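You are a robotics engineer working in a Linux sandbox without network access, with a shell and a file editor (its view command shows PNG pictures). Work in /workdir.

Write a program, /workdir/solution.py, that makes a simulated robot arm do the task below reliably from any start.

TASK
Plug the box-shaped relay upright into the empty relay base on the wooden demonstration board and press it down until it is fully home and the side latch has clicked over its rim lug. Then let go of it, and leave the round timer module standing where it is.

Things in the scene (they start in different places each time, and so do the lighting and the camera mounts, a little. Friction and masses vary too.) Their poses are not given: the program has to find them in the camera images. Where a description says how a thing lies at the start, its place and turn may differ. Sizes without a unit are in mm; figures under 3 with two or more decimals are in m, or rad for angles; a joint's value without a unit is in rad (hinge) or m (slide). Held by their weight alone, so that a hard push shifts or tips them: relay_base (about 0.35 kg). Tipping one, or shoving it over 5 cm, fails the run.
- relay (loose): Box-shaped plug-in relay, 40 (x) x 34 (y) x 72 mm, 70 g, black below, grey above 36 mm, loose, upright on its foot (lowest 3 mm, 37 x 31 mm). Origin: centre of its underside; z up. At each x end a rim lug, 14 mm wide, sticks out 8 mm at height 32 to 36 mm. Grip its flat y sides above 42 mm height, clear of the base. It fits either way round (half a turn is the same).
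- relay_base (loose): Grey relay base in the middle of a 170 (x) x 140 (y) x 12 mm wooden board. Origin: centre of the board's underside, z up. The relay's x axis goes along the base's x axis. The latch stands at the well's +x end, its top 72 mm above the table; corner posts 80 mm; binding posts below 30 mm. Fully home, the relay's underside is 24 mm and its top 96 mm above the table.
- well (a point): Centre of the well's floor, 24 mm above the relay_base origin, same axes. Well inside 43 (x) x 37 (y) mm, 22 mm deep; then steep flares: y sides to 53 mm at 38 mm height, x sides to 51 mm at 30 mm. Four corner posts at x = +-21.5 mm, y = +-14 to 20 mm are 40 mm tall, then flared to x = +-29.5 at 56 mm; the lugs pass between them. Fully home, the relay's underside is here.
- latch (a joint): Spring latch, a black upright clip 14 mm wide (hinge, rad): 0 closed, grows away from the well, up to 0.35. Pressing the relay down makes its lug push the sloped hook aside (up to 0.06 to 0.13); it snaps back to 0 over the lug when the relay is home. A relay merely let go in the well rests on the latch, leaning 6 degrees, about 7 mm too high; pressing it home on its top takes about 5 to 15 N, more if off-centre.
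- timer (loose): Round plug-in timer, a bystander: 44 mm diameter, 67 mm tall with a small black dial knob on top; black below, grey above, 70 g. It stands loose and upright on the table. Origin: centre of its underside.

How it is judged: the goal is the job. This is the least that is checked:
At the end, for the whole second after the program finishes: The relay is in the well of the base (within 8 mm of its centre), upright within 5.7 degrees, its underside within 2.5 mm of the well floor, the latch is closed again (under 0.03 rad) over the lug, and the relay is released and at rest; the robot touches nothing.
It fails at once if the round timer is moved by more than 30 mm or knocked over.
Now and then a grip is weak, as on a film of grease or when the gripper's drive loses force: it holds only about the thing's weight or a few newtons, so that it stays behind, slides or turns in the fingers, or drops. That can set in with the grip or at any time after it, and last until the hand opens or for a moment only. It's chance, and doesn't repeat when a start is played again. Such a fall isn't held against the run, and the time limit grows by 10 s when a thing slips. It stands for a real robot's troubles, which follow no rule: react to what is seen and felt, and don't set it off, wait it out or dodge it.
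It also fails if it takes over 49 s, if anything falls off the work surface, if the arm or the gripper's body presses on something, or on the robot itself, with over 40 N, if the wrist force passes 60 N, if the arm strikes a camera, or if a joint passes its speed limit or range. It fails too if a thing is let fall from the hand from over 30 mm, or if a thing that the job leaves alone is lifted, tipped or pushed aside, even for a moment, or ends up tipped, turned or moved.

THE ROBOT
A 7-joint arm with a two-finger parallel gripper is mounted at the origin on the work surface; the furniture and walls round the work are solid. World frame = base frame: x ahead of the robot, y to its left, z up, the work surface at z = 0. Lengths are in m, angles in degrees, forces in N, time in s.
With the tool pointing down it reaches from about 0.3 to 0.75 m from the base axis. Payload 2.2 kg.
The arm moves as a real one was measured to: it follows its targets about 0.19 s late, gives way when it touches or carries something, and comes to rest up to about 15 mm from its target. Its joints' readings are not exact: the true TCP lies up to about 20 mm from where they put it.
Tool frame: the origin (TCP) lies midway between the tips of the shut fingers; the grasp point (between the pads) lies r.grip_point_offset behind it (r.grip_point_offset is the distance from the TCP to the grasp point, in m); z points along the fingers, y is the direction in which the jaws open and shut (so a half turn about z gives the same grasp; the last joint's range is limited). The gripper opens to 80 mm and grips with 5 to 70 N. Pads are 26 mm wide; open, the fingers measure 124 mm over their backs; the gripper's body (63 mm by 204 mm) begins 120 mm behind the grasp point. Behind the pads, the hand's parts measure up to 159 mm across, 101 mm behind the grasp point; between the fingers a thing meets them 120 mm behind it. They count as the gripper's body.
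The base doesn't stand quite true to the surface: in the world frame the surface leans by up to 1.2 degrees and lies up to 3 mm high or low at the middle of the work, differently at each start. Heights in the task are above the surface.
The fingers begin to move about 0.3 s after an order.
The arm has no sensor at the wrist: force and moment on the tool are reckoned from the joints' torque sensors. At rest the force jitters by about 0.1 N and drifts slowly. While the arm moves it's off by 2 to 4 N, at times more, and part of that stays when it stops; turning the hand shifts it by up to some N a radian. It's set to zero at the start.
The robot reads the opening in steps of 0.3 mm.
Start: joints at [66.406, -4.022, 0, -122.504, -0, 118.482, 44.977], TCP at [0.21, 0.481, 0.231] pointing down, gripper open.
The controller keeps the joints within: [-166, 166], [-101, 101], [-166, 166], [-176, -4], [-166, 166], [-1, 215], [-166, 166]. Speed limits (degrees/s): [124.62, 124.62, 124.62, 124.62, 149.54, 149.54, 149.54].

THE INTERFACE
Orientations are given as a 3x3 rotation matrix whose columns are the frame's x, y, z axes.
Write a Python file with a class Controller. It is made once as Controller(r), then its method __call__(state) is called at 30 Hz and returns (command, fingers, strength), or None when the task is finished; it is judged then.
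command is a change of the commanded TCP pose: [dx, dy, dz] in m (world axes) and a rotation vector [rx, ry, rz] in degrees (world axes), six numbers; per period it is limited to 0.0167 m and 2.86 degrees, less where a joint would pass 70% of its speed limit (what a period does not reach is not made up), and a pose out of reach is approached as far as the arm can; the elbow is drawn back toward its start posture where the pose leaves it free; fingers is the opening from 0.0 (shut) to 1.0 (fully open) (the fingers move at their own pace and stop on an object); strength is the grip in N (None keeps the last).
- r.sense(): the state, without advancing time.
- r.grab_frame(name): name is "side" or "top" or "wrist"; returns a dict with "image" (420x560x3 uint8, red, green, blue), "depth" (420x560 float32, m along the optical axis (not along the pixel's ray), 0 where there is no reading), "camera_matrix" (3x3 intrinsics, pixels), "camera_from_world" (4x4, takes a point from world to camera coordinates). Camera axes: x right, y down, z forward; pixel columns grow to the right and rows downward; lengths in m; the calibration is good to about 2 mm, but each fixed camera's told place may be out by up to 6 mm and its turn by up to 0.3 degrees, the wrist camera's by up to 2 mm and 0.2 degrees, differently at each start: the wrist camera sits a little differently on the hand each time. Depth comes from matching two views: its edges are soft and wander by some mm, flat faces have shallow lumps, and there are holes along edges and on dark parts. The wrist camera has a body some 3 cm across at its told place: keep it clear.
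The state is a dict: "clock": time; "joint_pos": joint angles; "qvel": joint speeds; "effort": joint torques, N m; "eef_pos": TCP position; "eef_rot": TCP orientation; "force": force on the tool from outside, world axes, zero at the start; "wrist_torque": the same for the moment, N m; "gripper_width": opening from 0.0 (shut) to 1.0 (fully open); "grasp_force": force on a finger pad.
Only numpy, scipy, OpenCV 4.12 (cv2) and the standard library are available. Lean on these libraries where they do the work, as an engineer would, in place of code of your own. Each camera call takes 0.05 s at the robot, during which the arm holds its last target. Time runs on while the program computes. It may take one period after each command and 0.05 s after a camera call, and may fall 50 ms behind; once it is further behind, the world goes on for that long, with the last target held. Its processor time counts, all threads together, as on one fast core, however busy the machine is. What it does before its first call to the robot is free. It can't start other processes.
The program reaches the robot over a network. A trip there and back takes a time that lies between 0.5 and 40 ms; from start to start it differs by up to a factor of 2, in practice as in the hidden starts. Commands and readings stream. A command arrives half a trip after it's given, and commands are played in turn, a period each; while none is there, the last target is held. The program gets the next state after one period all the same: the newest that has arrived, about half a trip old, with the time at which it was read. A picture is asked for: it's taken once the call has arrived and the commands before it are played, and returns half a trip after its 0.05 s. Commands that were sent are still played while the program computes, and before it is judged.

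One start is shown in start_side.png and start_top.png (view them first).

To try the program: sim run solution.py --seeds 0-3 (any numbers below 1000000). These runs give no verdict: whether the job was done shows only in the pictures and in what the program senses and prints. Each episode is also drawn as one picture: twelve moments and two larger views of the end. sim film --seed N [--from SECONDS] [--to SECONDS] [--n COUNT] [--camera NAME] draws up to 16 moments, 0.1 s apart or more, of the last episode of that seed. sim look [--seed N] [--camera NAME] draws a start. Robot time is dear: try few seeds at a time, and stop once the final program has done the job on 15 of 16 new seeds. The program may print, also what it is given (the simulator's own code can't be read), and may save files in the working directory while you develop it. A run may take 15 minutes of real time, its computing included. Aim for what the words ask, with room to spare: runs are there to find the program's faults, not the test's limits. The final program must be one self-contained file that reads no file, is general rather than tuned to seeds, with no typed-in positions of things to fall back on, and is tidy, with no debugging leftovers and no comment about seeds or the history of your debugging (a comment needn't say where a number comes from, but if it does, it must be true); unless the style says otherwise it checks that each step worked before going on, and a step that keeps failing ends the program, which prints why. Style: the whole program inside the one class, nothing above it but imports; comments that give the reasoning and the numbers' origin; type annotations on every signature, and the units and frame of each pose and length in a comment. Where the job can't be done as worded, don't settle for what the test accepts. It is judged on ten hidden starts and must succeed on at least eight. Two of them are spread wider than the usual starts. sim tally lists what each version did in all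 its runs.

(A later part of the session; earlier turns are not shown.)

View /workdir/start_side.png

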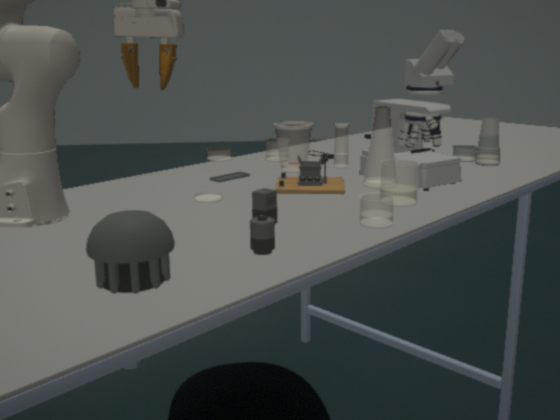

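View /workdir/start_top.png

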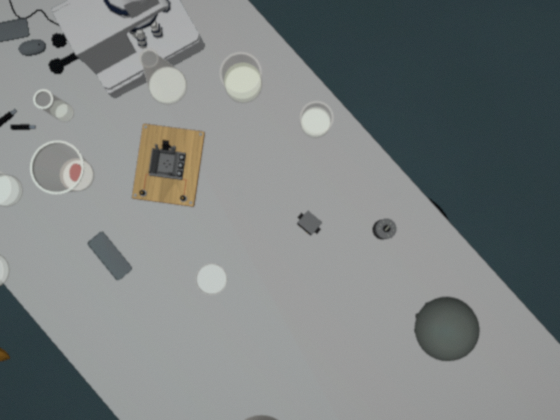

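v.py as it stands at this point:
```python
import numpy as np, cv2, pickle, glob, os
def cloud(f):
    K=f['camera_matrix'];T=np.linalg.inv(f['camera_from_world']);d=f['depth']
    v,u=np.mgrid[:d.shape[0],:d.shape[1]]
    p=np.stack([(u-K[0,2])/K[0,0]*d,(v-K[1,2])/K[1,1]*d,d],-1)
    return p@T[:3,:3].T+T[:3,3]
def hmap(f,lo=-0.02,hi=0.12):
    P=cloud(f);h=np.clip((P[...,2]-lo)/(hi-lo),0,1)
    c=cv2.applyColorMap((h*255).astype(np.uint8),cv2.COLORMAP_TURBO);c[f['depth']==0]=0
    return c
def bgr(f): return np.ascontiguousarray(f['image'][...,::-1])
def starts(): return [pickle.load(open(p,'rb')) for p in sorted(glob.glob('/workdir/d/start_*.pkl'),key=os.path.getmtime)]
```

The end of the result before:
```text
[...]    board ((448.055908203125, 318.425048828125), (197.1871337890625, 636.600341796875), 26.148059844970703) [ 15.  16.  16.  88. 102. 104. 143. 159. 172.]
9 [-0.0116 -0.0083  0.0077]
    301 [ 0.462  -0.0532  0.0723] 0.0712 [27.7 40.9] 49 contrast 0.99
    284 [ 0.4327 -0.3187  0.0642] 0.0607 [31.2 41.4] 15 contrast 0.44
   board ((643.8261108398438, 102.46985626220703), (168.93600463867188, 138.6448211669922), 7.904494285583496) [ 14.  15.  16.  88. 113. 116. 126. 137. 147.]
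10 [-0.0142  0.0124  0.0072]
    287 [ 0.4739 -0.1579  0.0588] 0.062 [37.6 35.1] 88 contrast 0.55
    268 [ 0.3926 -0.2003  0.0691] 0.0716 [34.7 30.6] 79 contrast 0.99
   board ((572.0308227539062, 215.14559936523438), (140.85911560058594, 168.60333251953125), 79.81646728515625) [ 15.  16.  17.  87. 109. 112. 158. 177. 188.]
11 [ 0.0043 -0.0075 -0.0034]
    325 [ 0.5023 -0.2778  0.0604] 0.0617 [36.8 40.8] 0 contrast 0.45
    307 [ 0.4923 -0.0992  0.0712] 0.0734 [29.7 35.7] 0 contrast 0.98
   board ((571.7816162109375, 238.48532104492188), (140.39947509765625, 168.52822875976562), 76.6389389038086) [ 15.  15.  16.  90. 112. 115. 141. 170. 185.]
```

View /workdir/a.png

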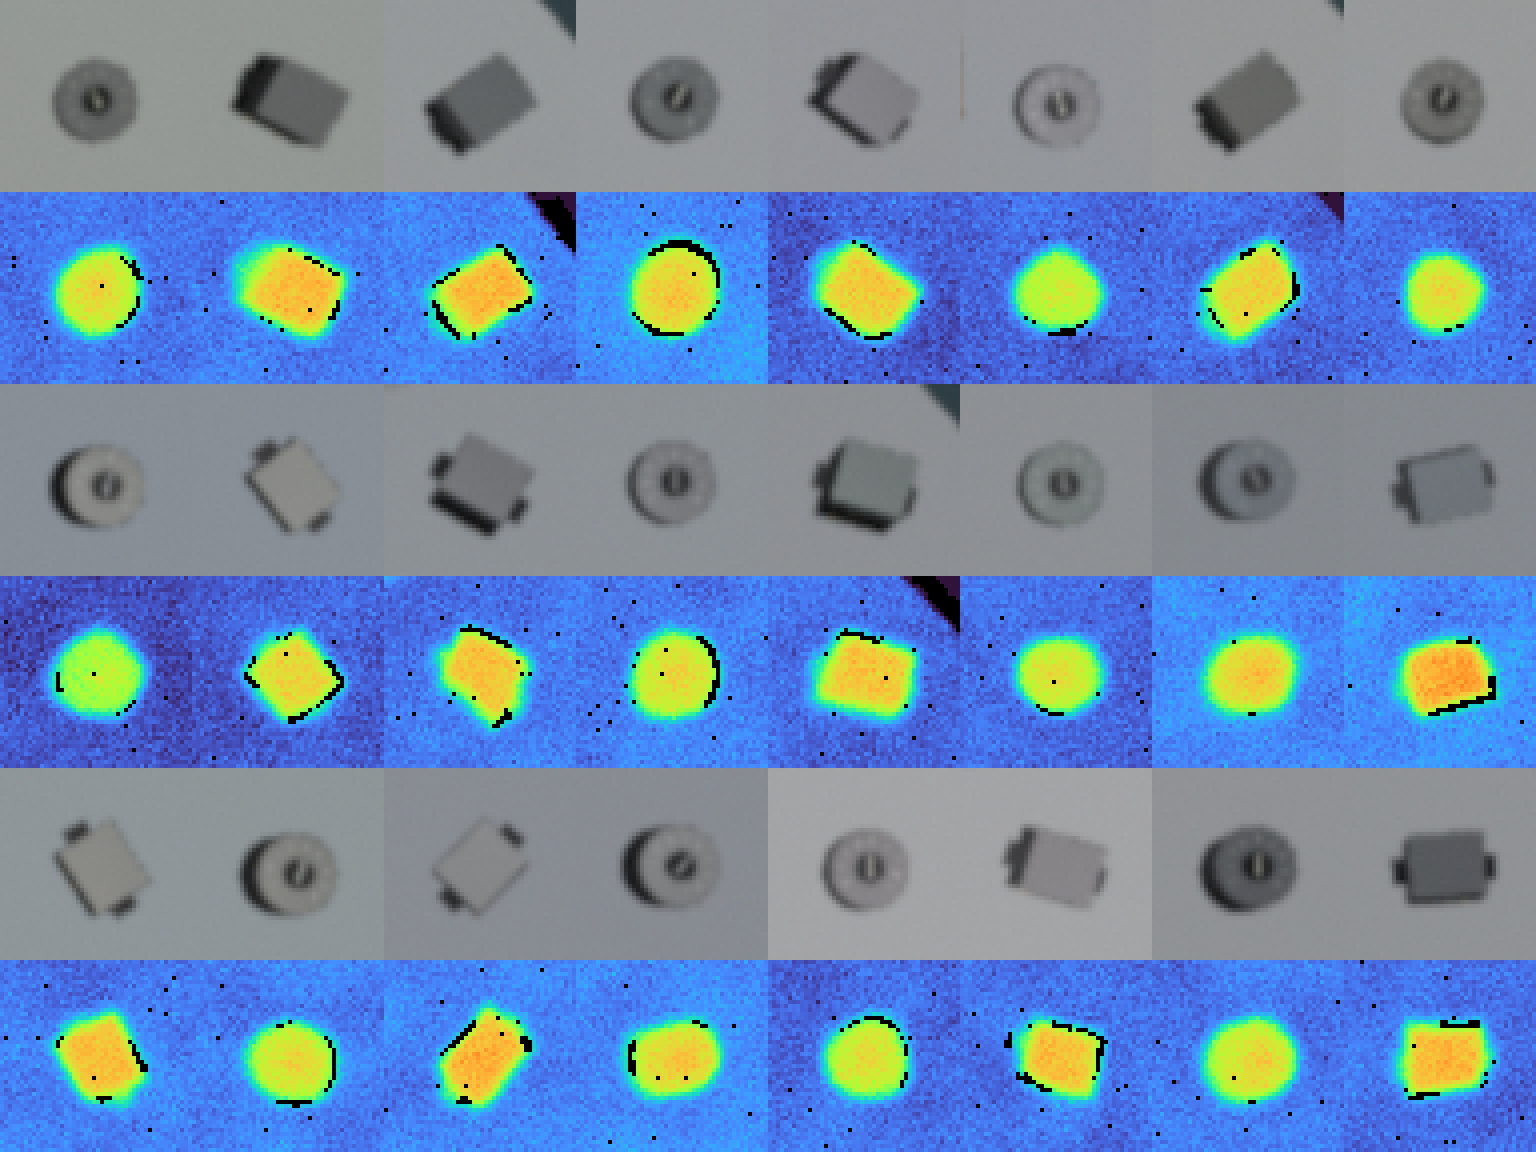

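```bash
cd /workdir; cat > probe1.py <<'E'
import numpy as np, pickle, cv2
from scipy import ndimage as ndi
from scipy.spatial.transform import Rotation as Ro
def down(a):
    a=np.radians(a);c,s=np.cos(a),np.sin(a);return np.array([[c,s,0],[s,-c,0],[0,0,-1.]])
def cloud(f):
    K=f['camera_matrix'];T=np.linalg.inv(f['camera_from_world']);d=f['depth']
    v,u=np.mgrid[:d.shape[0],:d.shape[1]]
    return np.stack([(u-K[0,2])/K[0,0]*d,(v-K[1,2])/K[1,1]*d,d],-1)@T[:3,:3].T+T[:3,3]
class Controller:
    def __init__(s,r): s.r=r;s.g=s.run();s.log=[];s.fr=[];s.f=1.;s.p=None
    def __call__(s,st):
        s.st=st
        if s.p is None: s.p=st['eef_pos'].copy();s.R=st['eef_rot'].copy()
        s.log.append(dict(st,cp=s.p.copy(),cR=s.R.copy()))
        try: p,R=next(s.g)
        except StopIteration:
            pickle.dump((s.log,s.fr),open('/workdir/d/p1.pkl','wb'));return None
        c=np.r_[p-s.p,Ro.from_matrix(R@s.R.T).as_rotvec(degrees=True)];s.p,s.R=p,R
        return c,s.f,40
    def mv(s,p,R,T,w=.8):
        p0,R0=s.p,s.R;rv=Ro.from_matrix(R@R0.T).as_rotvec();n=int(T*30)
        for i in range(1,n+1):
            u=i/n;u=u*u*(3-2*u);yield p0+u*(np.array(p)-p0),Ro.from_rotvec(u*rv).as_matrix()@R0
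        for i in range(int(w*30)): yield s.p,s.R
        print(round(s.st['clock'],2),np.round(1000*(s.st['eef_pos']-s.p),1),Ro.from_matrix(s.st['eef_rot']@s.R.T).as_rotvec(degrees=True).round(2),s.st['force'].round(1),s.st['gripper_width']*80,s.st['grasp_force'])
    def snap(s): s.fr.append(dict(s.r.grab_frame('wrist'),st=s.r.sense()))
    def run(s):
        s.snap()
        f=s.r.grab_frame('top');P=cloud(f);hsv=cv2.cvtColor(f['image'],cv2.COLOR_RGB2HSV)
        m=(hsv[...,0]>5)&(hsv[...,0]<30)&(hsv[...,1]>70)&(abs(P[...,2])<.03)
        L,n=ndi.label(m);m=L==1+np.argmax(np.bincount(L.ravel())[1:])
        b=np.array(cv2.minAreaRect(P[m][:,:2].astype(np.float32))[0]);print(b)
        yield from s.mv([*b,.2],down(-5),2.2);s.snap()
        yield from s.mv([*b,.13],down(-5),.8);s.snap()
        r=[.4287,-.1314]
        yield from s.mv([*r,.16],down(35),1.5);s.snap()
        yield from s.mv([*r,.11],down(35),.8);s.snap()
        f=s.fr[-1];P=cloud(f);near=(np.linalg.norm(P[...,:2]-r,axis=2)<.06)&(f['depth']>0)
        z0=np.percentile(P[near][:,2],25);t=near&(abs(P[...,2]-z0-.072)<.005);c=P[t].mean(0);print(z0,c)
        g=c-[0,0,.025]
        yield from s.mv(s.p+np.r_[(g-s.st['eef_pos'])[:2],0],down(35),.4)
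        yield from s.mv(s.p+g-s.st['eef_pos'],down(35),1.);s.snap()
        print('err',s.st['eef_pos']-g)
        s.f=0
        yield from s.mv(s.p,s.R,.5);s.snap()
        yield from s.mv(s.p+[0,0,.12],s.R,1.);s.snap()
        yield from s.mv([*b,.16],down(-5),1.5);s.snap()
        for d in ([.002,0,0],[.002,0,0],[0,.002,0],[0,.002,0],[-.004,0,0],[0,-.004,0]):
            yield from s.mv(s.p+d,s.R,.1,.6)
E
sim run probe1.py --seeds 4; python3 -c "
from v import *
log,fr=pickle.load(open('d/p1.pkl','rb'))
fr=fr[1:]
cv2.imwrite('a.png',np.vstack([np.hstack([bgr(f) for f in fr[i:i+3]]+[bgr(fr[0])*0]*(i==6)) for i in (0,3,6)]))
cv2.imwrite('b.png',np.vstack([np.hstack([hmap(f,0,.2) for f in fr[i:i+3]]+[bgr(fr[0])*0]*(i==6)) for i in (0,3,6)]))
"
```

View /workdir/a.png

View /workdir/b.png

```text
seed 4: ran (23.27 s)
  peaks (forces smoothed over 0.04 s; joint_speed as a share of its limit): {'wrist_N': 15.49, 'joint_speed': 0.47}
  printed:
    [0.61211056 0.13043104]
    3.16 [-0.6 -1.5 -3.2] [-0.01 -0.56  0.71] [0.6 4.4 0.8] 80.09937888198756 0.0
    4.84 [-1.6  0.9 -2.9] [0.37 0.97 0.41] [2.2 3.2 1. ] 80.09937888198756 0.0
    7.22 [ 1.4  0.7 -1.7] [ 0.35  1.11 -1.04] [3.9 1.1 0.7] 80.09937888198756 0.0
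    8.92 [-2.3 -2.   0.3] [-0.56  1.03 -0.58] [1.9 3.6 0.5] 80.09937888198756 0.0
    0.010580599288504439 [ 0.44705378 -0.14297776  0.08091839]
    10.2 [-5.8 -0.7 -0.6] [-0.63  0.65 -0.58] [2.1 1.9 0.3] 80.09937888198756 0.0
    12.0 [ 0.2 -5.5 15.4] [-0.81 -0.03 -0.83] [-2.5  3.6 10.1] 80.09937888198756 4.543356390204281
    err [ 0.00599946 -0.00477965  0.01601271]
    13.38 [ 6.4 -9.8 17.1] [-1.11 -1.11 -0.77] [-2.6  2.3 16.6] 0.5167701863354036 7.142837155624875
    15.28 [ 2.3 -3.1 -3.6] [-0.72 -0.26 -0.32] [2.1 1.7 0. ] 0.5167701863354036 0.0
    17.66 [-1.4 -0.3 -2.5] [ 0.64 -0.44  0.52] [2.2 5.8 0.4] 0.5167701863354036 0.0
    18.44 [-1.3 -2.  -2.2] [ 0.15 -0.57  0.47] [2.9 3.9 0.3] 0.5167701863354036 0.0
    19.14 [-1.  -3.3 -2.2] [-0.21 -0.65  0.41] [1.4 4.  0.5] 0.5167701863354036 0.0
    19.84 [-0.8 -4.3 -2.2] [-0.49 -0.71  0.57] [1.4 4.9 0.9] 0.5167701863354036 0.0
    20.54 [-0.7 -4.6 -2.2] [-0.55 -0.72  0.62] [1.8 5.2 0.9] 0.5167701863354036 0.0
    21.24 [ 2.9 -3.8 -2.3] [-0.56 -0.68  0.57] [0.7 4.8 1.4] 0.5167701863354036 0.0
    21.94 [ 3.7 -3.6 -2.4] [-0.62 -0.68  0.15] [0.8 6.5 2.5] 0.5167701863354036 0.0
seed 4 drawn, picture: /workdir/pics/film_13_4.png
1 run
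```

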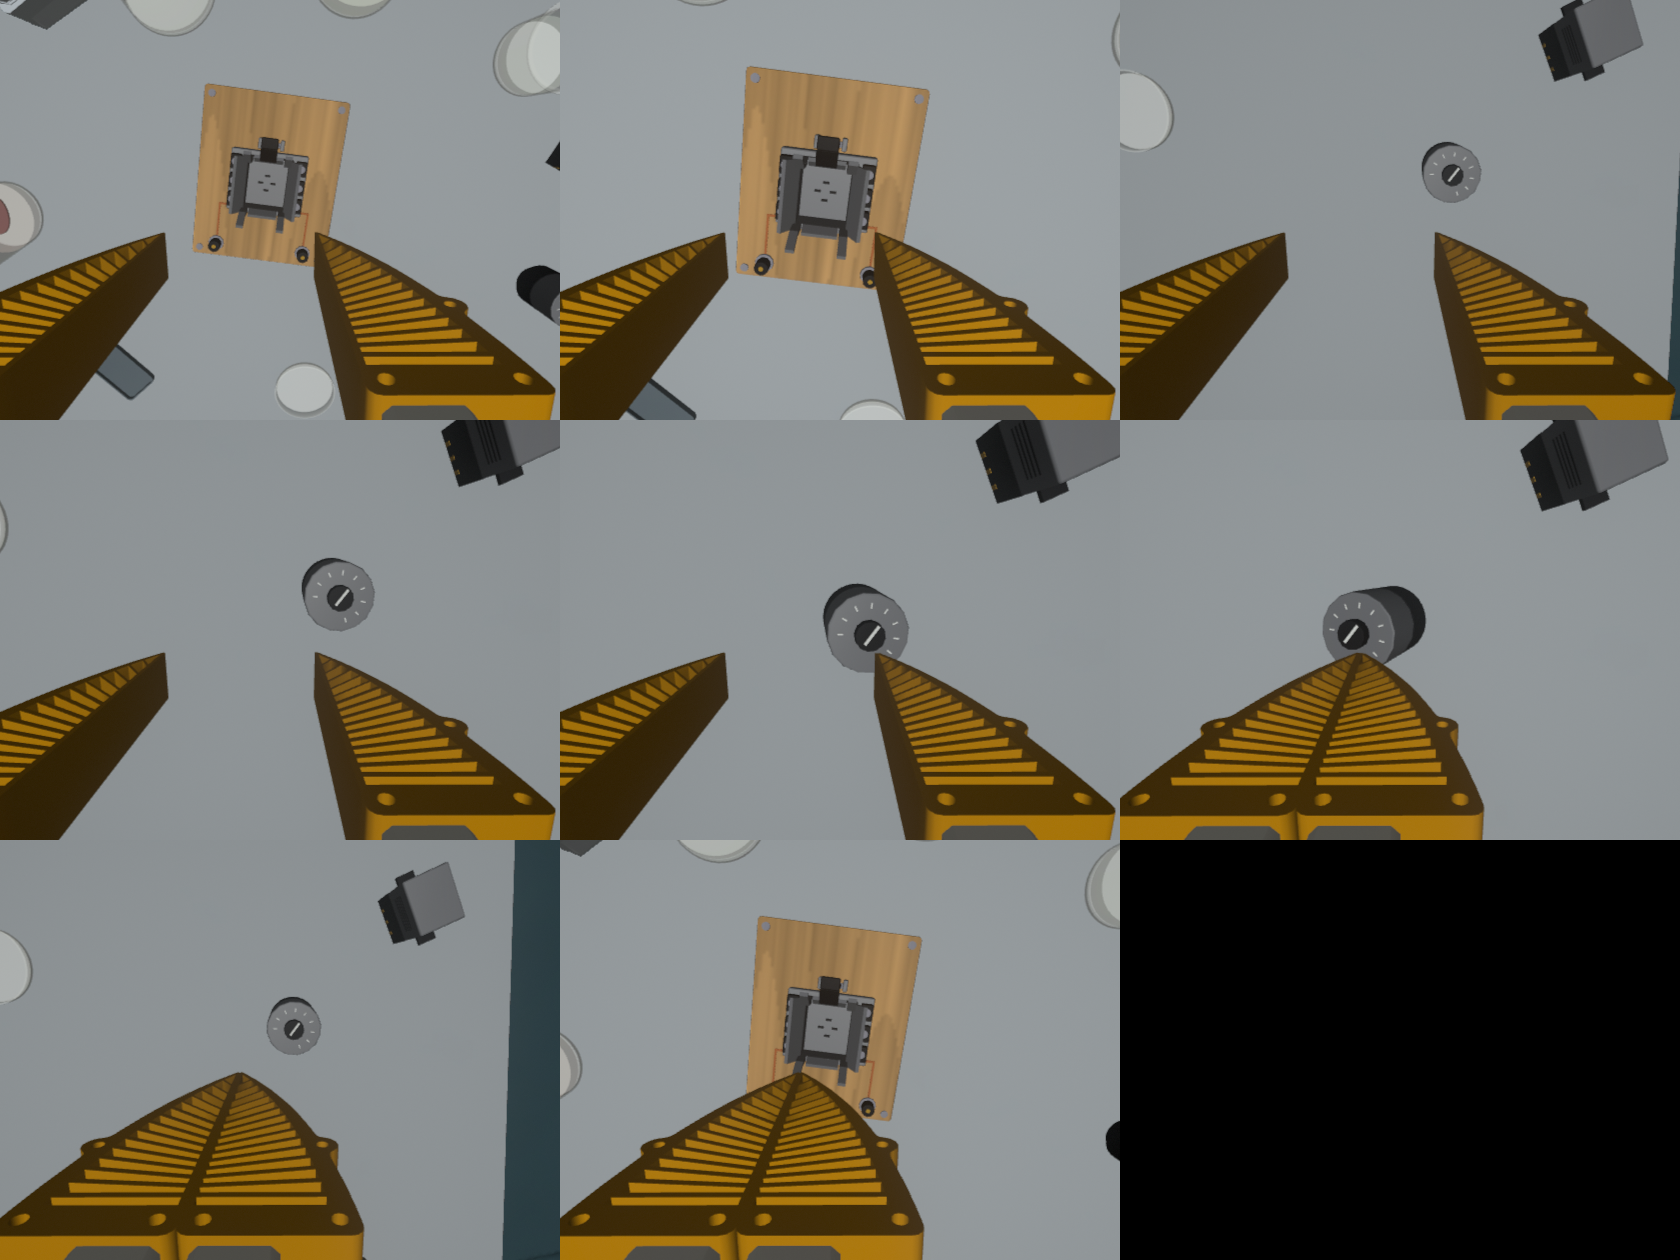

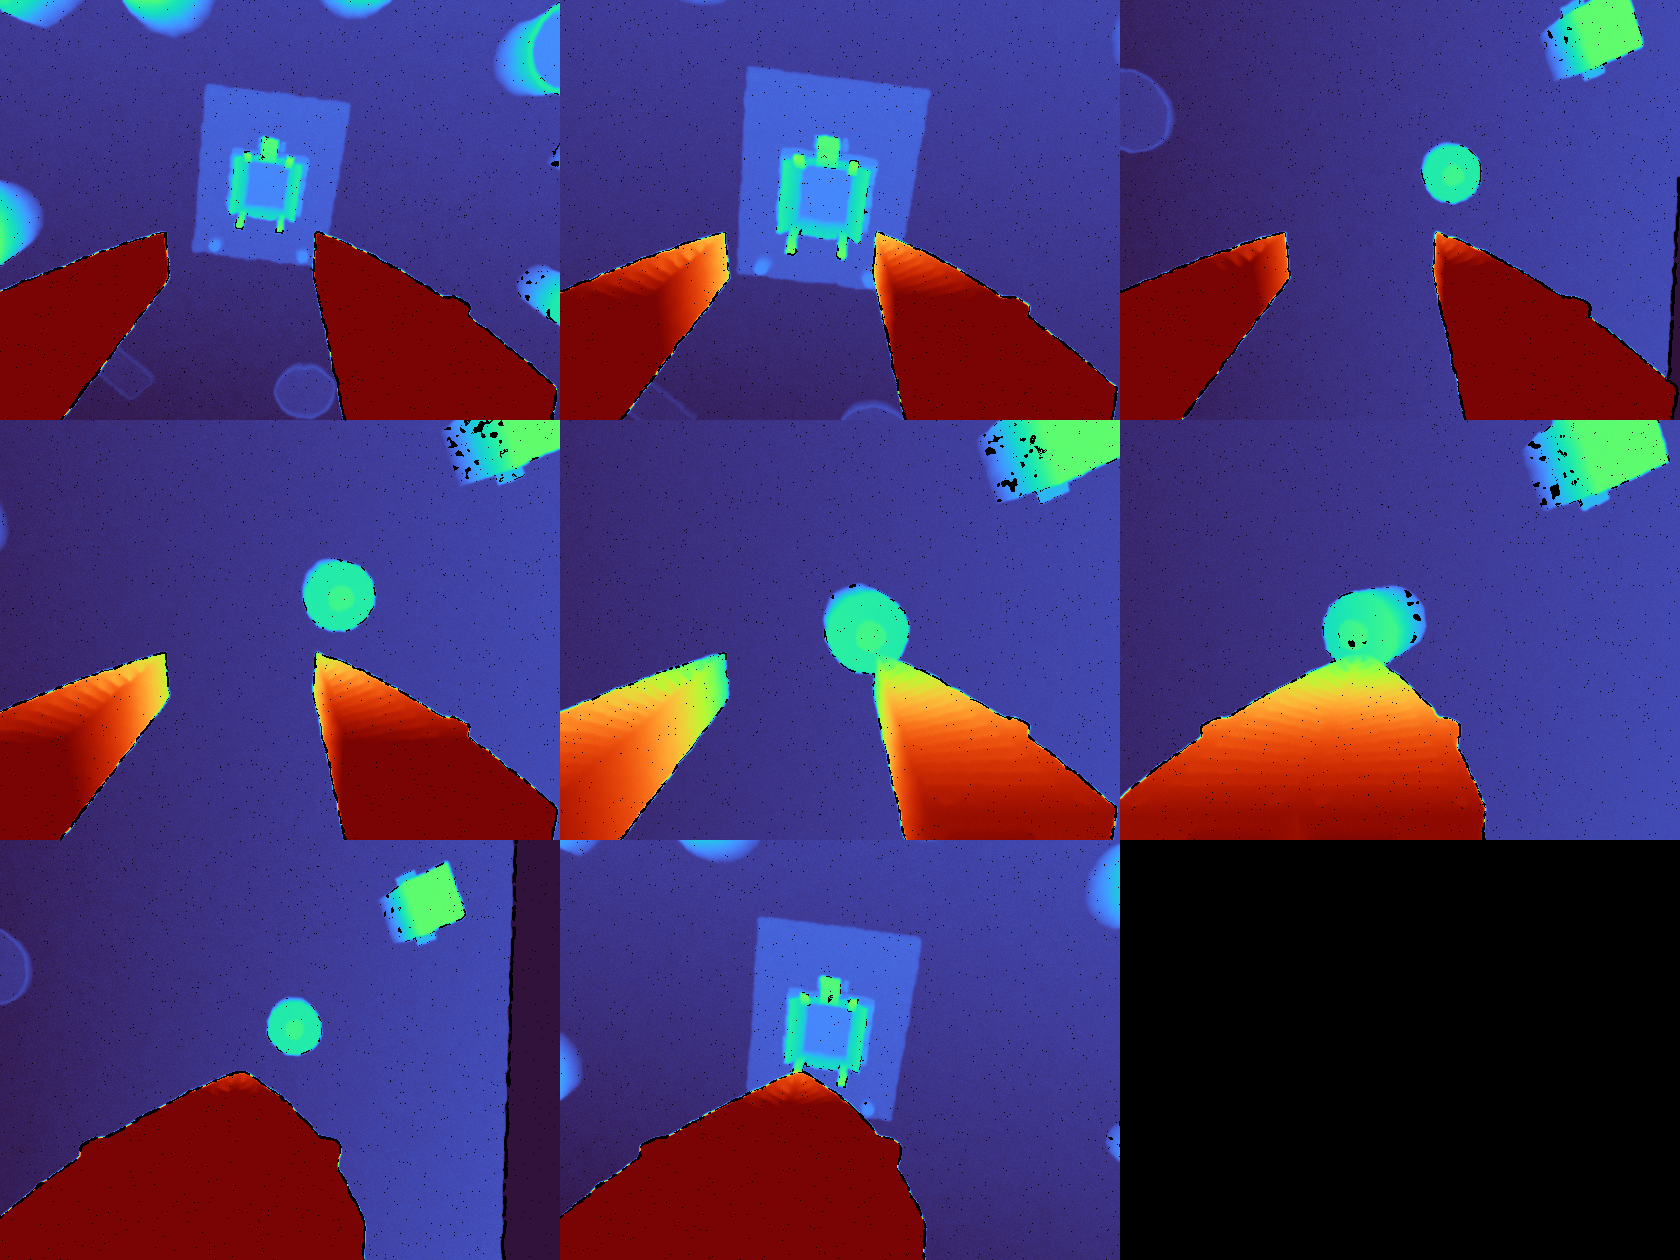

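```bash
cd /workdir; cat > l.py <<'E'
from v import *
from scipy.spatial.transform import Rotation as Ro
np.set_printoptions(precision=1,suppress=True,linewidth=170)
log,fr=pickle.load(open('d/p1.pkl','rb'))
for l in log:
    if 3.1<l['clock']<4.9 or 10.9<l['clock']<13.4: print(round(l['clock'],2),l['cp']*1000,(l['eef_pos']-l['cp'])*1000,Ro.from_matrix(l['eef_rot']@l['cR'].T).as_rotvec(degrees=True),l['force'],round(l['gripper_width']*80,1))
np.set_printoptions(precision=4)
def fk(q):
    a=[0,0,0,.0825,-.0825,0,.088];d=[.333,0,.316,0,.384,0,0];al=np.radians([0,-90,90,90,-90,90,90]);T=np.eye(4)
    for i in range(7):
        c,s,ca,sa=np.cos(q[i]),np.sin(q[i]),np.cos(al[i]),np.sin(al[i])
        T=T@np.array([[c,-s,0,a[i]],[s*ca,c*ca,-sa,-sa*d[i]],[s*sa,c*sa,ca,ca*d[i]],[0,0,0,1]])
    return T
for f in fr[:5]:
    s=f['st'];T=np.eye(4);T[:3,:3]=s['eef_rot'];T[:3,3]=s['eef_pos']
    print(s['joint_pos']);print((np.linalg.inv(fk(np.radians(s['joint_pos'])))@T)[:3].ravel());print((np.linalg.inv(f['camera_from_world']@T))[:3].ravel())
    P=cloud(f);Q=P[::4,::4][f['depth'][::4,::4]>0];c=np.zeros(3)
    for tol in (.04,.012,.006,.003,.002):
        m=abs(Q[:,2]-Q[:,:2]@c[:2]-c[2])<tol
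        c=np.linalg.lstsq(np.c_[Q[m,:2],np.ones(m.sum())],Q[m,2],rcond=None)[0]
    print('plane',c,np.std(Q[m,2]-Q[m,:2]@c[:2]))
f=fr[2];s=f['st'];P=(cloud(f)-s['eef_pos'])@s['eef_rot'];P=P[f['depth']>0]*1000
for z in range(5,-110,-10):
  for sg in(-1,1):
    m=(abs(P[:,2]-z)<1)&(P[:,1]*sg>0)
    if m.sum()>5:print(z,sg,np.percentile(P[m,0],[2,98]).round(1),np.percentile(P[m,1],[2,98]).round(1))
cv2.imwrite('a.png',cv2.resize(np.hstack([bgr(f)[110:290,190:340],hmap(f,0,.11)[110:290,190:340]]),None,fx=5,fy=5,interpolation=cv2.INTER_CUBIC))
E
python3 l.py
```

View /workdir/a.png

```text
3.12 [612.1 130.4 200. ] [-0.6 -1.6 -3.2] [-0.1 -0.6  0.7] [0.8 4.2 1. ] 80.1
3.16 [612.1 130.4 200. ] [-0.6 -1.5 -3.2] [-0.  -0.6  0.7] [0.6 4.4 0.8] 80.1
3.27 [612.1 130.4 199.6] [-0.6 -1.  -3. ] [ 0.1 -0.5  0.7] [1.5 4.2 1. ] 80.1
3.31 [612.1 130.4 198.6] [-0.6 -0.9 -2.1] [ 0.2 -0.5  0.7] [1.5 4.3 1.2] 80.1
3.34 [612.1 130.4 197. ] [-0.5 -0.8 -0.5] [ 0.2 -0.5  0.6] [1.7 4.1 1.5] 80.1
3.38 [612.1 130.4 194.8] [-0.5 -0.7  1.7] [ 0.2 -0.5  0.6] [1.9 4.3 1.5] 80.1
3.41 [612.1 130.4 192.2] [-0.6 -0.7  4.3] [ 0.3 -0.5  0.6] [2.3 4.  1.5] 80.1
3.44 [612.1 130.4 189.1] [-0.6 -0.5  7.3] [ 0.3 -0.5  0.6] [2.6 3.8 1.4] 80.1
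3.48 [612.1 130.4 185.6] [-0.7 -0.4 10.6] [ 0.3 -0.5  0.6] [2.7 4.2 1.7] 80.1
3.51 [612.1 130.4 181.9] [-0.8 -0.2 14. ] [ 0.3 -0.4  0.6] [2.9 4.2 1.8] 80.1
3.54 [612.1 130.4 177.9] [-1.  -0.1 17.4] [ 0.3 -0.4  0.6] [2.7 4.3 2. ] 80.1
3.58 [612.1 130.4 173.7] [-1.2 -0.  20.6] [ 0.3 -0.3  0.6] [3.  4.1 2. ] 80.1
3.61 [612.1 130.4 169.4] [-1.5  0.  23.6] [ 0.3 -0.1  0.6] [3.6 4.7 2.2] 80.1
3.64 [612.1 130.4 165. ] [-1.9 -0.  26.1] [0.3 0.  0.6] [4.1 5.8 1.5] 80.1
3.67 [612.1 130.4 160.6] [-2.3 -0.1 28.2] [0.3 0.2 0.6] [3.  5.8 0.7] 80.1
3.71 [612.1 130.4 156.3] [-2.5 -0.1 29.8] [0.2 0.3 0.6] [1.4 4.5 1.8] 80.1
3.74 [612.1 130.4 152.1] [-2.4 -0.2 30.7] [0.2 0.4 0.6] [1.2 4.8 2.3] 80.1
3.77 [612.1 130.4 148.1] [-2.4 -0.3 31. ] [0.2 0.5 0.6] [1.8 6.3 1.8] 80.1
3.81 [612.1 130.4 144.4] [-2.3 -0.4 30.7] [0.1 0.5 0.6] [0.8 4.9 1.9] 80.1
3.84 [612.1 130.4 140.9] [-2.2 -0.5 29.8] [0.1 0.6 0.6] [1.1 5.7 2.5] 80.1
3.88 [612.1 130.4 137.8] [-2.1 -0.7 28.3] [0.1 0.6 0.6] [2.1 5.6 0.3] 80.1
3.91 [612.1 130.4 135.2] [-2.1 -0.8 26.2] [0.  0.7 0.6] [ 2.3  6.2 -1.4] 80.1
3.94 [612.1 130.4 133. ] [-2.1 -0.9 23.7] [-0.   0.7  0.6] [1.4 4.6 1.2] 80.1
3.98 [612.1 130.4 131.4] [-2.1 -1.  20.7] [-0.1  0.7  0.6] [1.5 4.7 0.9] 80.1
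4.01 [612.1 130.4 130.4] [-2.1 -1.1 17.3] [-0.1  0.8  0.6] [ 2.   3.6 -0.4] 80.1
4.04 [612.1 130.4 130. ] [-2.1 -1.2 13.6] [-0.1  0.8  0.6] [ 1.8  4.6 -0.3] 80.1
4.08 [612.1 130.4 130. ] [-2.2 -1.2  9.8] [-0.2  0.9  0.6] [1.2 4.3 0.2] 80.1
4.11 [612.1 130.4 130. ] [-2.2 -1.3  6.5] [-0.2  0.9  0.6] [1.4 3.5 1.1] 80.1
4.14 [612.1 130.4 130. ] [-2.2 -1.3  3.7] [-0.2  0.9  0.6] [2.5 3.9 1. ] 80.1
4.17 [612.1 130.4 130. ] [-2.2 -1.3  1.4] [-0.2  0.9  0.6] [0.3 3.1 0.7] 80.1
4.21 [612.1 130.4 130. ] [-2.2 -1.2 -0.3] [-0.2  1.   0.6] [2.3 3.4 0.6] 80.1
4.24 [612.1 130.4 130. ] [-2.2 -1.1 -1.4] [-0.2  1.   0.6] [2.8 3.1 0.6] 80.1
4.28 [612.1 130.4 130. ] [-2.1 -1.  -2. ] [-0.1  1.   0.6] [2.2 3.  0.5] 80.1
4.31 [612.1 130.4 130. ] [-2.  -0.8 -2.3] [-0.1  1.   0.6] [2.3 2.5 0.8] 80.1
4.34 [612.1 130.4 130. ] [-1.9 -0.7 -2.3] [-0.1  1.   0.6] [2.4 2.6 1.2] 80.1
4.38 [612.1 130.4 130. ] [-1.7 -0.6 -2.3] [-0.   0.9  0.5] [2.4 2.6 0.8] 80.1
4.41 [612.1 130.4 130. ] [-1.6 -0.4 -2.3] [0.  0.9 0.5] [1.9 2.9 0.9] 80.1
4.44 [612.1 130.4 130. ] [-1.6 -0.3 -2.3] [0.  0.9 0.5] [2.3 3.1 1. ] 80.1
4.47 [612.1 130.4 130. ] [-1.5 -0.2 -2.4] [0.1 0.9 0.5] [2.1 3.  0.9] 80.1
4.51 [612.1 130.4 130. ] [-1.5 -0.1 -2.4] [0.1 0.9 0.5] [2.4 3.  0.7] 80.1
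4.54 [612.1 130.4 130. ] [-1.5  0.  -2.5] [0.2 0.9 0.5] [2.2 3.2 0.4] 80.1
4.58 [612.1 130.4 130. ] [-1.5  0.2 -2.5] [0.2 0.9 0.5] [2.1 3.3 1. ] 80.1
4.61 [612.1 130.4 130. ] [-1.5  0.3 -2.6] [0.2 0.9 0.5] [2.1 3.3 0.8] 80.1
4.64 [612.1 130.4 130. ] [-1.5  0.4 -2.6] [0.3 0.9 0.5] [2.  3.2 0.7] 80.1
4.67 [612.1 130.4 130. ] [-1.5  0.5 -2.6] [0.3 0.9 0.4] [2.2 3.5 0.6] 80.1
4.71 [612.1 130.4 130. ] [-1.5  0.7 -2.7] [0.3 1.  0.4] [2.2 3.4 0.6] 80.1
4.74 [612.1 130.4 130. ] [-1.6  0.7 -2.7] [0.3 1.  0.4] [2.3 3.5 0.9] 80.1
4.78 [612.1 130.4 130. ] [-1.6  0.8 -2.8] [0.4 1.  0.4] [2.2 3.2 0.8] 80.1
4.81 [612.1 130.4 130. ] [-1.6  0.8 -2.8] [0.4 1.  0.4] [2.3 3.  0.9] 80.1
4.84 [612.1 130.4 130. ] [-1.6  0.9 -2.9] [0.4 1.  0.4] [2.2 3.2 1. ] 80.1
10.93 [ 452.2 -142.    65.9] [-4.6 -0.9 19.7] [-0.6  0.7 -0.6] [1.1 4.6 0.4] 80.1
10.97 [ 452.4 -142.1   63.9] [-4.4 -0.9 19. ] [-0.6  0.8 -0.5] [1.7 4.  0.9] 80.1
11.0 [ 452.5 -142.1   62.1] [-4.3 -1.  18. ] [-0.6  0.8 -0.5] [1.1 3.1 0.9] 80.1
11.03 [ 452.6 -142.1   60.5] [-4.1 -1.1 16.9] [-0.6  0.8 -0.5] [1.7 2.3 1.7] 80.1
11.07 [ 452.7 -142.2   59.2] [-3.9 -1.1 15.6] [-0.6  0.8 -0.5] [1.5 2.4 0.6] 80.1
11.1 [ 452.7 -142.2   58.1] [-3.8 -1.2 14.2] [-0.6  0.8 -0.5] [-0.4  3.5  6.4] 80.1
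11.13 [ 452.8 -142.2   57.2] [-3.1 -1.6 13.5] [-0.6  0.7 -0.5] [-4.5  3.1 16.5] 80.1
11.17 [ 452.8 -142.2   56.7] [-2.4 -2.2 14. ] [-0.7  0.6 -0.6] [-4.3  3.6 16.3] 80.1
11.2 [ 452.8 -142.2   56.6] [-1.7 -3.1 14.8] [-0.7  0.4 -0.7] [-2.6  2.6 12.9] 80.1
11.23 [ 452.8 -142.2   56.6] [-1.3 -3.9 15.2] [-0.7  0.3 -0.7] [-2.9  2.8 11.1] 80.1
11.27 [ 452.8 -142.2   56.6] [-0.9 -4.5 15.3] [-0.8  0.2 -0.8] [-2.6  3.3  9.8] 80.1
11.3 [ 452.8 -142.2   56.6] [-0.7 -5.  15.3] [-0.8  0.2 -0.8] [-2.8  3.3  9.6] 80.1
11.33 [ 452.8 -142.2   56.6] [-0.6 -5.3 15.3] [-0.8  0.1 -0.8] [-2.5  3.1  9.7] 80.1
11.37 [ 452.8 -142.2   56.6] [-0.4 -5.5 15.3] [-0.8  0.1 -0.8] [-2.8  3.5 10.3] 80.1
11.4 [ 452.8 -142.2   56.6] [-0.3 -5.6 15.3] [-0.8  0.  -0.8] [-2.9  3.6 10.2] 80.1
11.43 [ 452.8 -142.2   56.6] [-0.1 -5.6 15.3] [-0.8  0.  -0.8] [-2.9  3.7 10.4] 80.1
11.47 [ 452.8 -142.2   56.6] [-0.  -5.6 15.3] [-0.8  0.  -0.8] [-2.8  3.5 10.6] 80.1
11.5 [ 452.8 -142.2   56.6] [ 0.1 -5.6 15.3] [-0.8 -0.  -0.8] [-2.7  3.6 10.2] 80.1
11.53 [ 452.8 -142.2   56.6] [ 0.1 -5.5 15.4] [-0.8 -0.  -0.8] [-2.9  3.6 10.2] 80.1
11.57 [ 452.8 -142.2   56.6] [ 0.2 -5.5 15.4] [-0.8 -0.  -0.8] [-2.9  3.6 10.2] 80.1
11.6 [ 452.8 -142.2   56.6] [ 0.2 -5.5 15.4] [-0.8 -0.  -0.8] [-2.9  3.5 10.1] 80.1
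11.63 [ 452.8 -142.2   56.6] [ 0.2 -5.5 15.4] [-0.8 -0.  -0.8] [-2.8  3.6 10.1] 80.1
11.67 [ 452.8 -142.2   56.6] [ 0.2 -5.5 15.4] [-0.8 -0.  -0.8] [-2.7  3.7 10. ] 80.1
11.7 [ 452.8 -142.2   56.6] [ 0.2 -5.5 15.4] [-0.8 -0.  -0.8] [-2.8  3.6 10. ] 80.1
11.73 [ 452.8 -142.2   56.6] [ 0.2 -5.5 15.4] [-0.8 -0.  -0.8] [-2.6  3.6 10.1] 80.1
11.77 [ 452.8 -142.2   56.6] [ 0.2 -5.5 15.4] [-0.8 -0.  -0.8] [-2.6  3.6 10.1] 80.1
11.8 [ 452.8 -142.2   56.6] [ 0.2 -5.5 15.4] [-0.8 -0.  -0.8] [-2.6  3.6 10.2] 80.1
11.83 [ 452.8 -142.2   56.6] [ 0.2 -5.5 15.4] [-0.8 -0.  -0.8] [-2.6  3.6 10.1] 80.1
11.87 [ 452.8 -142.2   56.6] [ 0.2 -5.5 15.4] [-0.8 -0.  -0.8] [-2.5  3.6 10. ] 80.1
11.9 [ 452.8 -142.2   56.6] [ 0.2 -5.5 15.4] [-0.8 -0.  -0.8] [-2.5  3.5 10.1] 80.1
11.93 [ 452.8 -142.2   56.6] [ 0.2 -5.5 15.4] [-0.8 -0.  -0.8] [-2.6  3.6 10.1] 80.1
11.97 [ 452.8 -142.2   56.6] [ 0.2 -5.5 15.4] [-0.8 -0.  -0.8] [-2.6  3.6 10.1] 80.1
12.0 [ 452.8 -142.2   56.6] [ 0.2 -5.5 15.4] [-0.8 -0.  -0.8] [-2.5  3.6 10.1] 80.1
12.12 [ 452.8 -142.2   56.6] [ 0.2 -5.5 15.4] [-0.8 -0.  -0.8] [-2.4  3.6 10.1] 80.1
12.15 [ 452.8 -142.2   56.6] [ 0.2 -5.5 15.4] [-0.8 -0.  -0.8] [-2.4  3.6 10. ] 80.1
12.18 [ 452.8 -142.2   56.6] [ 0.2 -5.5 15.4] [-0.8 -0.  -0.8] [-2.4  3.6 10. ] 80.1
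12.22 [ 452.8 -142.2   56.6] [ 0.2 -5.5 15.4] [-0.8 -0.  -0.8] [-2.4  3.7 10.1] 80.1
12.25 [ 452.8 -142.2   56.6] [ 0.2 -5.5 15.4] [-0.8 -0.  -0.8] [-2.4  3.8 10. ] 80.1
12.28 [ 452.8 -142.2   56.6] [ 0.2 -5.5 15.4] [-0.8 -0.  -0.8] [-2.4  3.6 10. ] 80.1
12.32 [ 452.8 -142.2   56.6] [ 0.2 -5.5 15.4] [-0.8 -0.  -0.8] [-2.4  3.7 10.1] 80.1
12.35 [ 452.8 -142.2   56.6] [ 0.2 -5.5 15.4] [-0.8 -0.  -0.8] [-2.4  3.7 10.2] 80.1
12.38 [ 452.8 -142.2   56.6] [ 0.2 -5.5 15.4] [-0.8 -0.  -0.8] [-2.4  3.8 10.4] 80.1
12.42 [ 452.8 -142.2   56.6] [ 0.2 -5.5 15.4] [-0.8 -0.  -0.8] [-2.4  3.8 10.3] 80.1
12.45 [ 452.8 -142.2   56.6] [ 0.2 -5.5 15.4] [-0.8 -0.  -0.8] [-2.3  3.8  9.9] 78.8
12.48 [ 452.8 -142.2   56.6] [ 0.2 -5.5 15.4] [-0.8 -0.  -0.8] [-2.3  3.9  9.4] 76.7
12.52 [ 452.8 -142.2   56.6] [ 0.2 -5.4 15.3] [-0.8 -0.  -0.8] [-2.1  4.2  9.1] 73.9
12.55 [ 452.8 -142.2   56.6] [ 0.1 -5.3 15.1] [-0.8 -0.  -0.8] [-2.4  4.   9. ] 70.8
12.58 [ 452.8 -142.2   56.6] [ 0.  -5.3 14.8] [-0.8  0.  -0.8] [-1.5  1.9  8.4] 67.7
12.62 [ 452.8 -142.2   56.6] [ 0.7 -5.8 14.8] [-0.8 -0.1 -0.8] [0.  2.2 8.9] 64.3
12.65 [ 452.8 -142.2   56.6] [ 1.5 -6.4 14.8] [-0.9 -0.3 -0.9] [0.7 2.2 8.9] 61.2
12.68 [ 452.8 -142.2   56.6] [ 2.  -7.  14.7] [-0.9 -0.4 -0.9] [0.8 1.3 8.9] 57.9
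12.72 [ 452.8 -142.2   56.6] [ 2.5 -7.6 14.7] [-0.9 -0.5 -0.9] [0.3 0.8 9.3] 54.5
12.75 [ 452.8 -142.2   56.6] [ 2.9 -8.2 14.7] [-1.  -0.6 -0.9] [0.4 0.4 9.2] 51.2
12.78 [ 452.8 -142.2   56.6] [ 3.2 -8.6 14.8] [-1.  -0.7 -0.9] [ 0.6 -0.3 10. ] 47.8
12.82 [ 452.8 -142.2   56.6] [ 3.5 -9.1 14.9] [-1.  -0.7 -1. ] [ 0.5 -0.2 10.4] 44.7
12.85 [ 452.8 -142.2   56.6] [ 3.8 -9.5 15. ] [-1.  -0.8 -1. ] [ 0.1 -0.7 10.7] 41.3
12.88 [ 452.8 -142.2   56.6] [  4.  -10.   15.2] [-1.  -0.9 -1. ] [-0.1 -0.  10.5] 38.0
12.92 [ 452.8 -142.2   56.6] [  4.2 -10.4  15.4] [-1.1 -0.9 -1. ] [-0.9 -0.3 11.4] 34.6
12.95 [ 452.8 -142.2   56.6] [  4.4 -10.8  15.6] [-1.1 -0.9 -1. ] [-1.1 -0.3 12.2] 31.3
12.98 [ 452.8 -142.2   56.6] [  4.6 -11.1  15.8] [-1.1 -0.9 -1. ] [-0.7 -0.5 12.7] 27.9
13.02 [ 452.8 -142.2   56.6] [  4.8 -11.4  16. ] [-1.1 -1.  -1. ] [-1.2  0.  12.9] 24.8
13.05 [ 452.8 -142.2   56.6] [  5.  -11.6  16.2] [-1.1 -1.  -1. ] [-1.9  0.1 13.4] 21.4
13.08 [ 452.8 -142.2   56.6] [  5.2 -11.7  16.3] [-1.1 -1.  -1. ] [-1.9  0.3 14. ] 18.1
13.12 [ 452.8 -142.2   56.6] [  5.4 -11.7  16.5] [-1.1 -1.  -1. ] [-2.1  0.4 14.4] 14.7
13.15 [ 452.8 -142.2   56.6] [  5.5 -11.7  16.6] [-1.1 -1.1 -1. ] [-2.3  0.9 14.8] 11.4
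13.18 [ 452.8 -142.2   56.6] [  5.6 -11.6  16.7] [-1.1 -1.1 -1. ] [-2.6  1.2 15.1] 8.3
13.22 [ 452.8 -142.2   56.6] [  5.7 -11.4  16.8] [-1.1 -1.1 -1. ] [-2.7  1.6 15.3] 4.9
13.25 [ 452.8 -142.2   56.6] [  5.9 -11.1  16.9] [-1.1 -1.1 -0.9] [-2.7  1.6 15.8] 2.3
13.28 [ 452.8 -142.2   56.6] [  6.  -10.8  16.9] [-1.1 -1.1 -0.9] [-2.7  2.2 16.3] 1.3
13.32 [ 452.8 -142.2   56.6] [  6.1 -10.4  17. ] [-1.1 -1.1 -0.9] [-2.5  2.3 16.5] 0.5
13.35 [ 452.8 -142.2   56.6] [  6.3 -10.1  17. ] [-1.1 -1.1 -0.8] [-2.9  2.5 16.6] 0.5
13.38 [ 452.8 -142.2   56.6] [ 6.4 -9.8 17.1] [-1.1 -1.1 -0.8] [-2.6  2.3 16.6] 0.5
[  66.4057   -3.9103   -0.0001 -122.4697    0.0002  118.4704   44.9771]
[ 0.7074  0.7068 -0.     -0.     -0.7068  0.7074 -0.     -0.      0.      0.      1.      0.3123]
[-0.0005 -0.9745 -0.2243  0.0644  1.     -0.0005  0.0003  0.0209 -0.0004 -0.2243  0.9745 -0.1848]
plane [0.0105 0.0182 0.0005] 0.0008064774742601679
[  25.5389   14.6253  -14.8166 -104.3448    4.2293  118.9783   58.4655]
[ 0.7074  0.7068 -0.     -0.     -0.7068  0.7074 -0.     -0.      0.      0.      1.      0.3123]
[-0.0001 -0.9746 -0.2239  0.0644  1.     -0.0004  0.0014  0.0209 -0.0015 -0.2239  0.9746 -0.1849]
plane [ 0.0187 -0.0083 -0.0008] 0.0007683445611335675
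[  19.3112   19.7729   -8.0572 -106.9322    4.0418  125.5784   58.8908]
[ 0.7074  0.7068 -0.     -0.     -0.7068  0.7074 -0.      0.      0.      0.      1.      0.3123]
[-0.0004 -0.9745 -0.2243  0.0644  1.     -0.0005  0.0004  0.021  -0.0005 -0.2243  0.9745 -0.1849]
plane [ 0.0191 -0.0091 -0.0008] 0.0007170632590110403
[  -4.4457  -10.9877  -12.3725 -141.19     -3.0742  129.2564   -3.6194]
[ 0.7074  0.7068  0.      0.     -0.7068  0.7074 -0.     -0.     -0.      0.      1.      0.3123]
[-0.0007 -0.9746 -0.2239  0.0645  1.     -0.0007 -0.0003  0.0209  0.0001 -0.2239  0.9746 -0.1848]
plane [ 0.0136 -0.0186  0.0013] 0.0007272078770356344
[  -9.4909   -6.4668   -7.543  -144.8131   -2.4868  137.553    -4.5774]
[ 0.7074  0.7068 -0.      0.     -0.7068  0.7074 -0.     -0.     -0.      0.      1.      0.3123]
[-0.0005 -0.9745 -0.2243  0.0644  1.     -0.0005  0.0003  0.0209 -0.0004 -0.2243  0.9745 -0.1848]
plane [ 0.0134 -0.0191  0.0015] 0.0006914039114731462
5 -1 [-22.1   9.5] [-75.7 -43.2]
5 1 [-48.4   9.7] [ 39.5 120.4]
-5 -1 [-16.1  11.5] [-66.  -40.7]
-5 1 [-38.2  11.6] [ 38.9 124.5]
-15 -1 [-14.2  11.3] [-88.9 -40.4]
-15 1 [-21.   11.5] [38.8 64. ]
-25 -1 [-12.6  11.5] [-89.4 -40.6]
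-25 1 [-12.3  12. ] [38.6 53.8]
-35 -1 [-12.4  11.6] [-64.6 -40.4]
-35 1 [-11.6  12.2] [38.5 60.6]
-45 -1 [-12.2  11.6] [-66.4 -40.8]
-45 1 [-33.3  11.9] [38.5 67.5]
-55 -1 [-12.6  11.6] [-67.5 -40.6]
-55 1 [-20.  12.] [38.7 66.9]
-65 -1 [-13.1  11.8] [-71.2 -40.6]
-65 1 [-9.2 12.1] [38.8 72.4]
-75 -1 [-13.7  12. ] [-70.3 -40.8]
-75 1 [-10.7  12.4] [38.9 79. ]
-85 -1 [-13.3  11.7] [-63.7 -40.7]
-85 1 [-11.8  12.2] [38.8 77.5]
-95 -1 [-12.7  12.1] [-54.7 -40.6]
-95 1 [-10.1  12.2] [38.7 75.1]
-105 -1 [-8.4 12.1] [-48.2 -40.4]
-105 1 [-6.7 12.3] [38.7 76.9]
```

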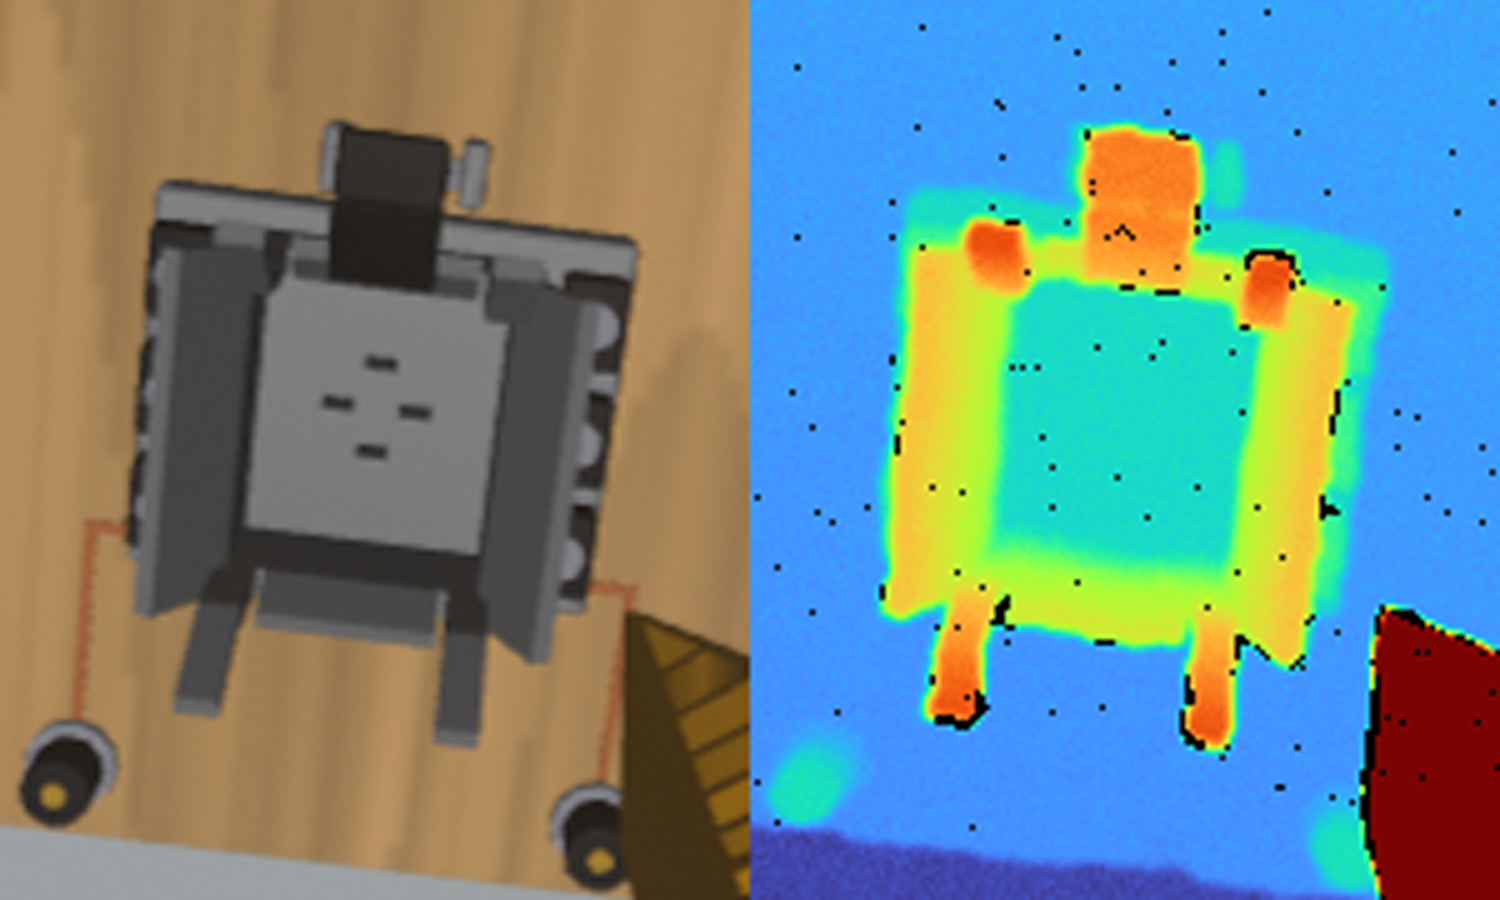

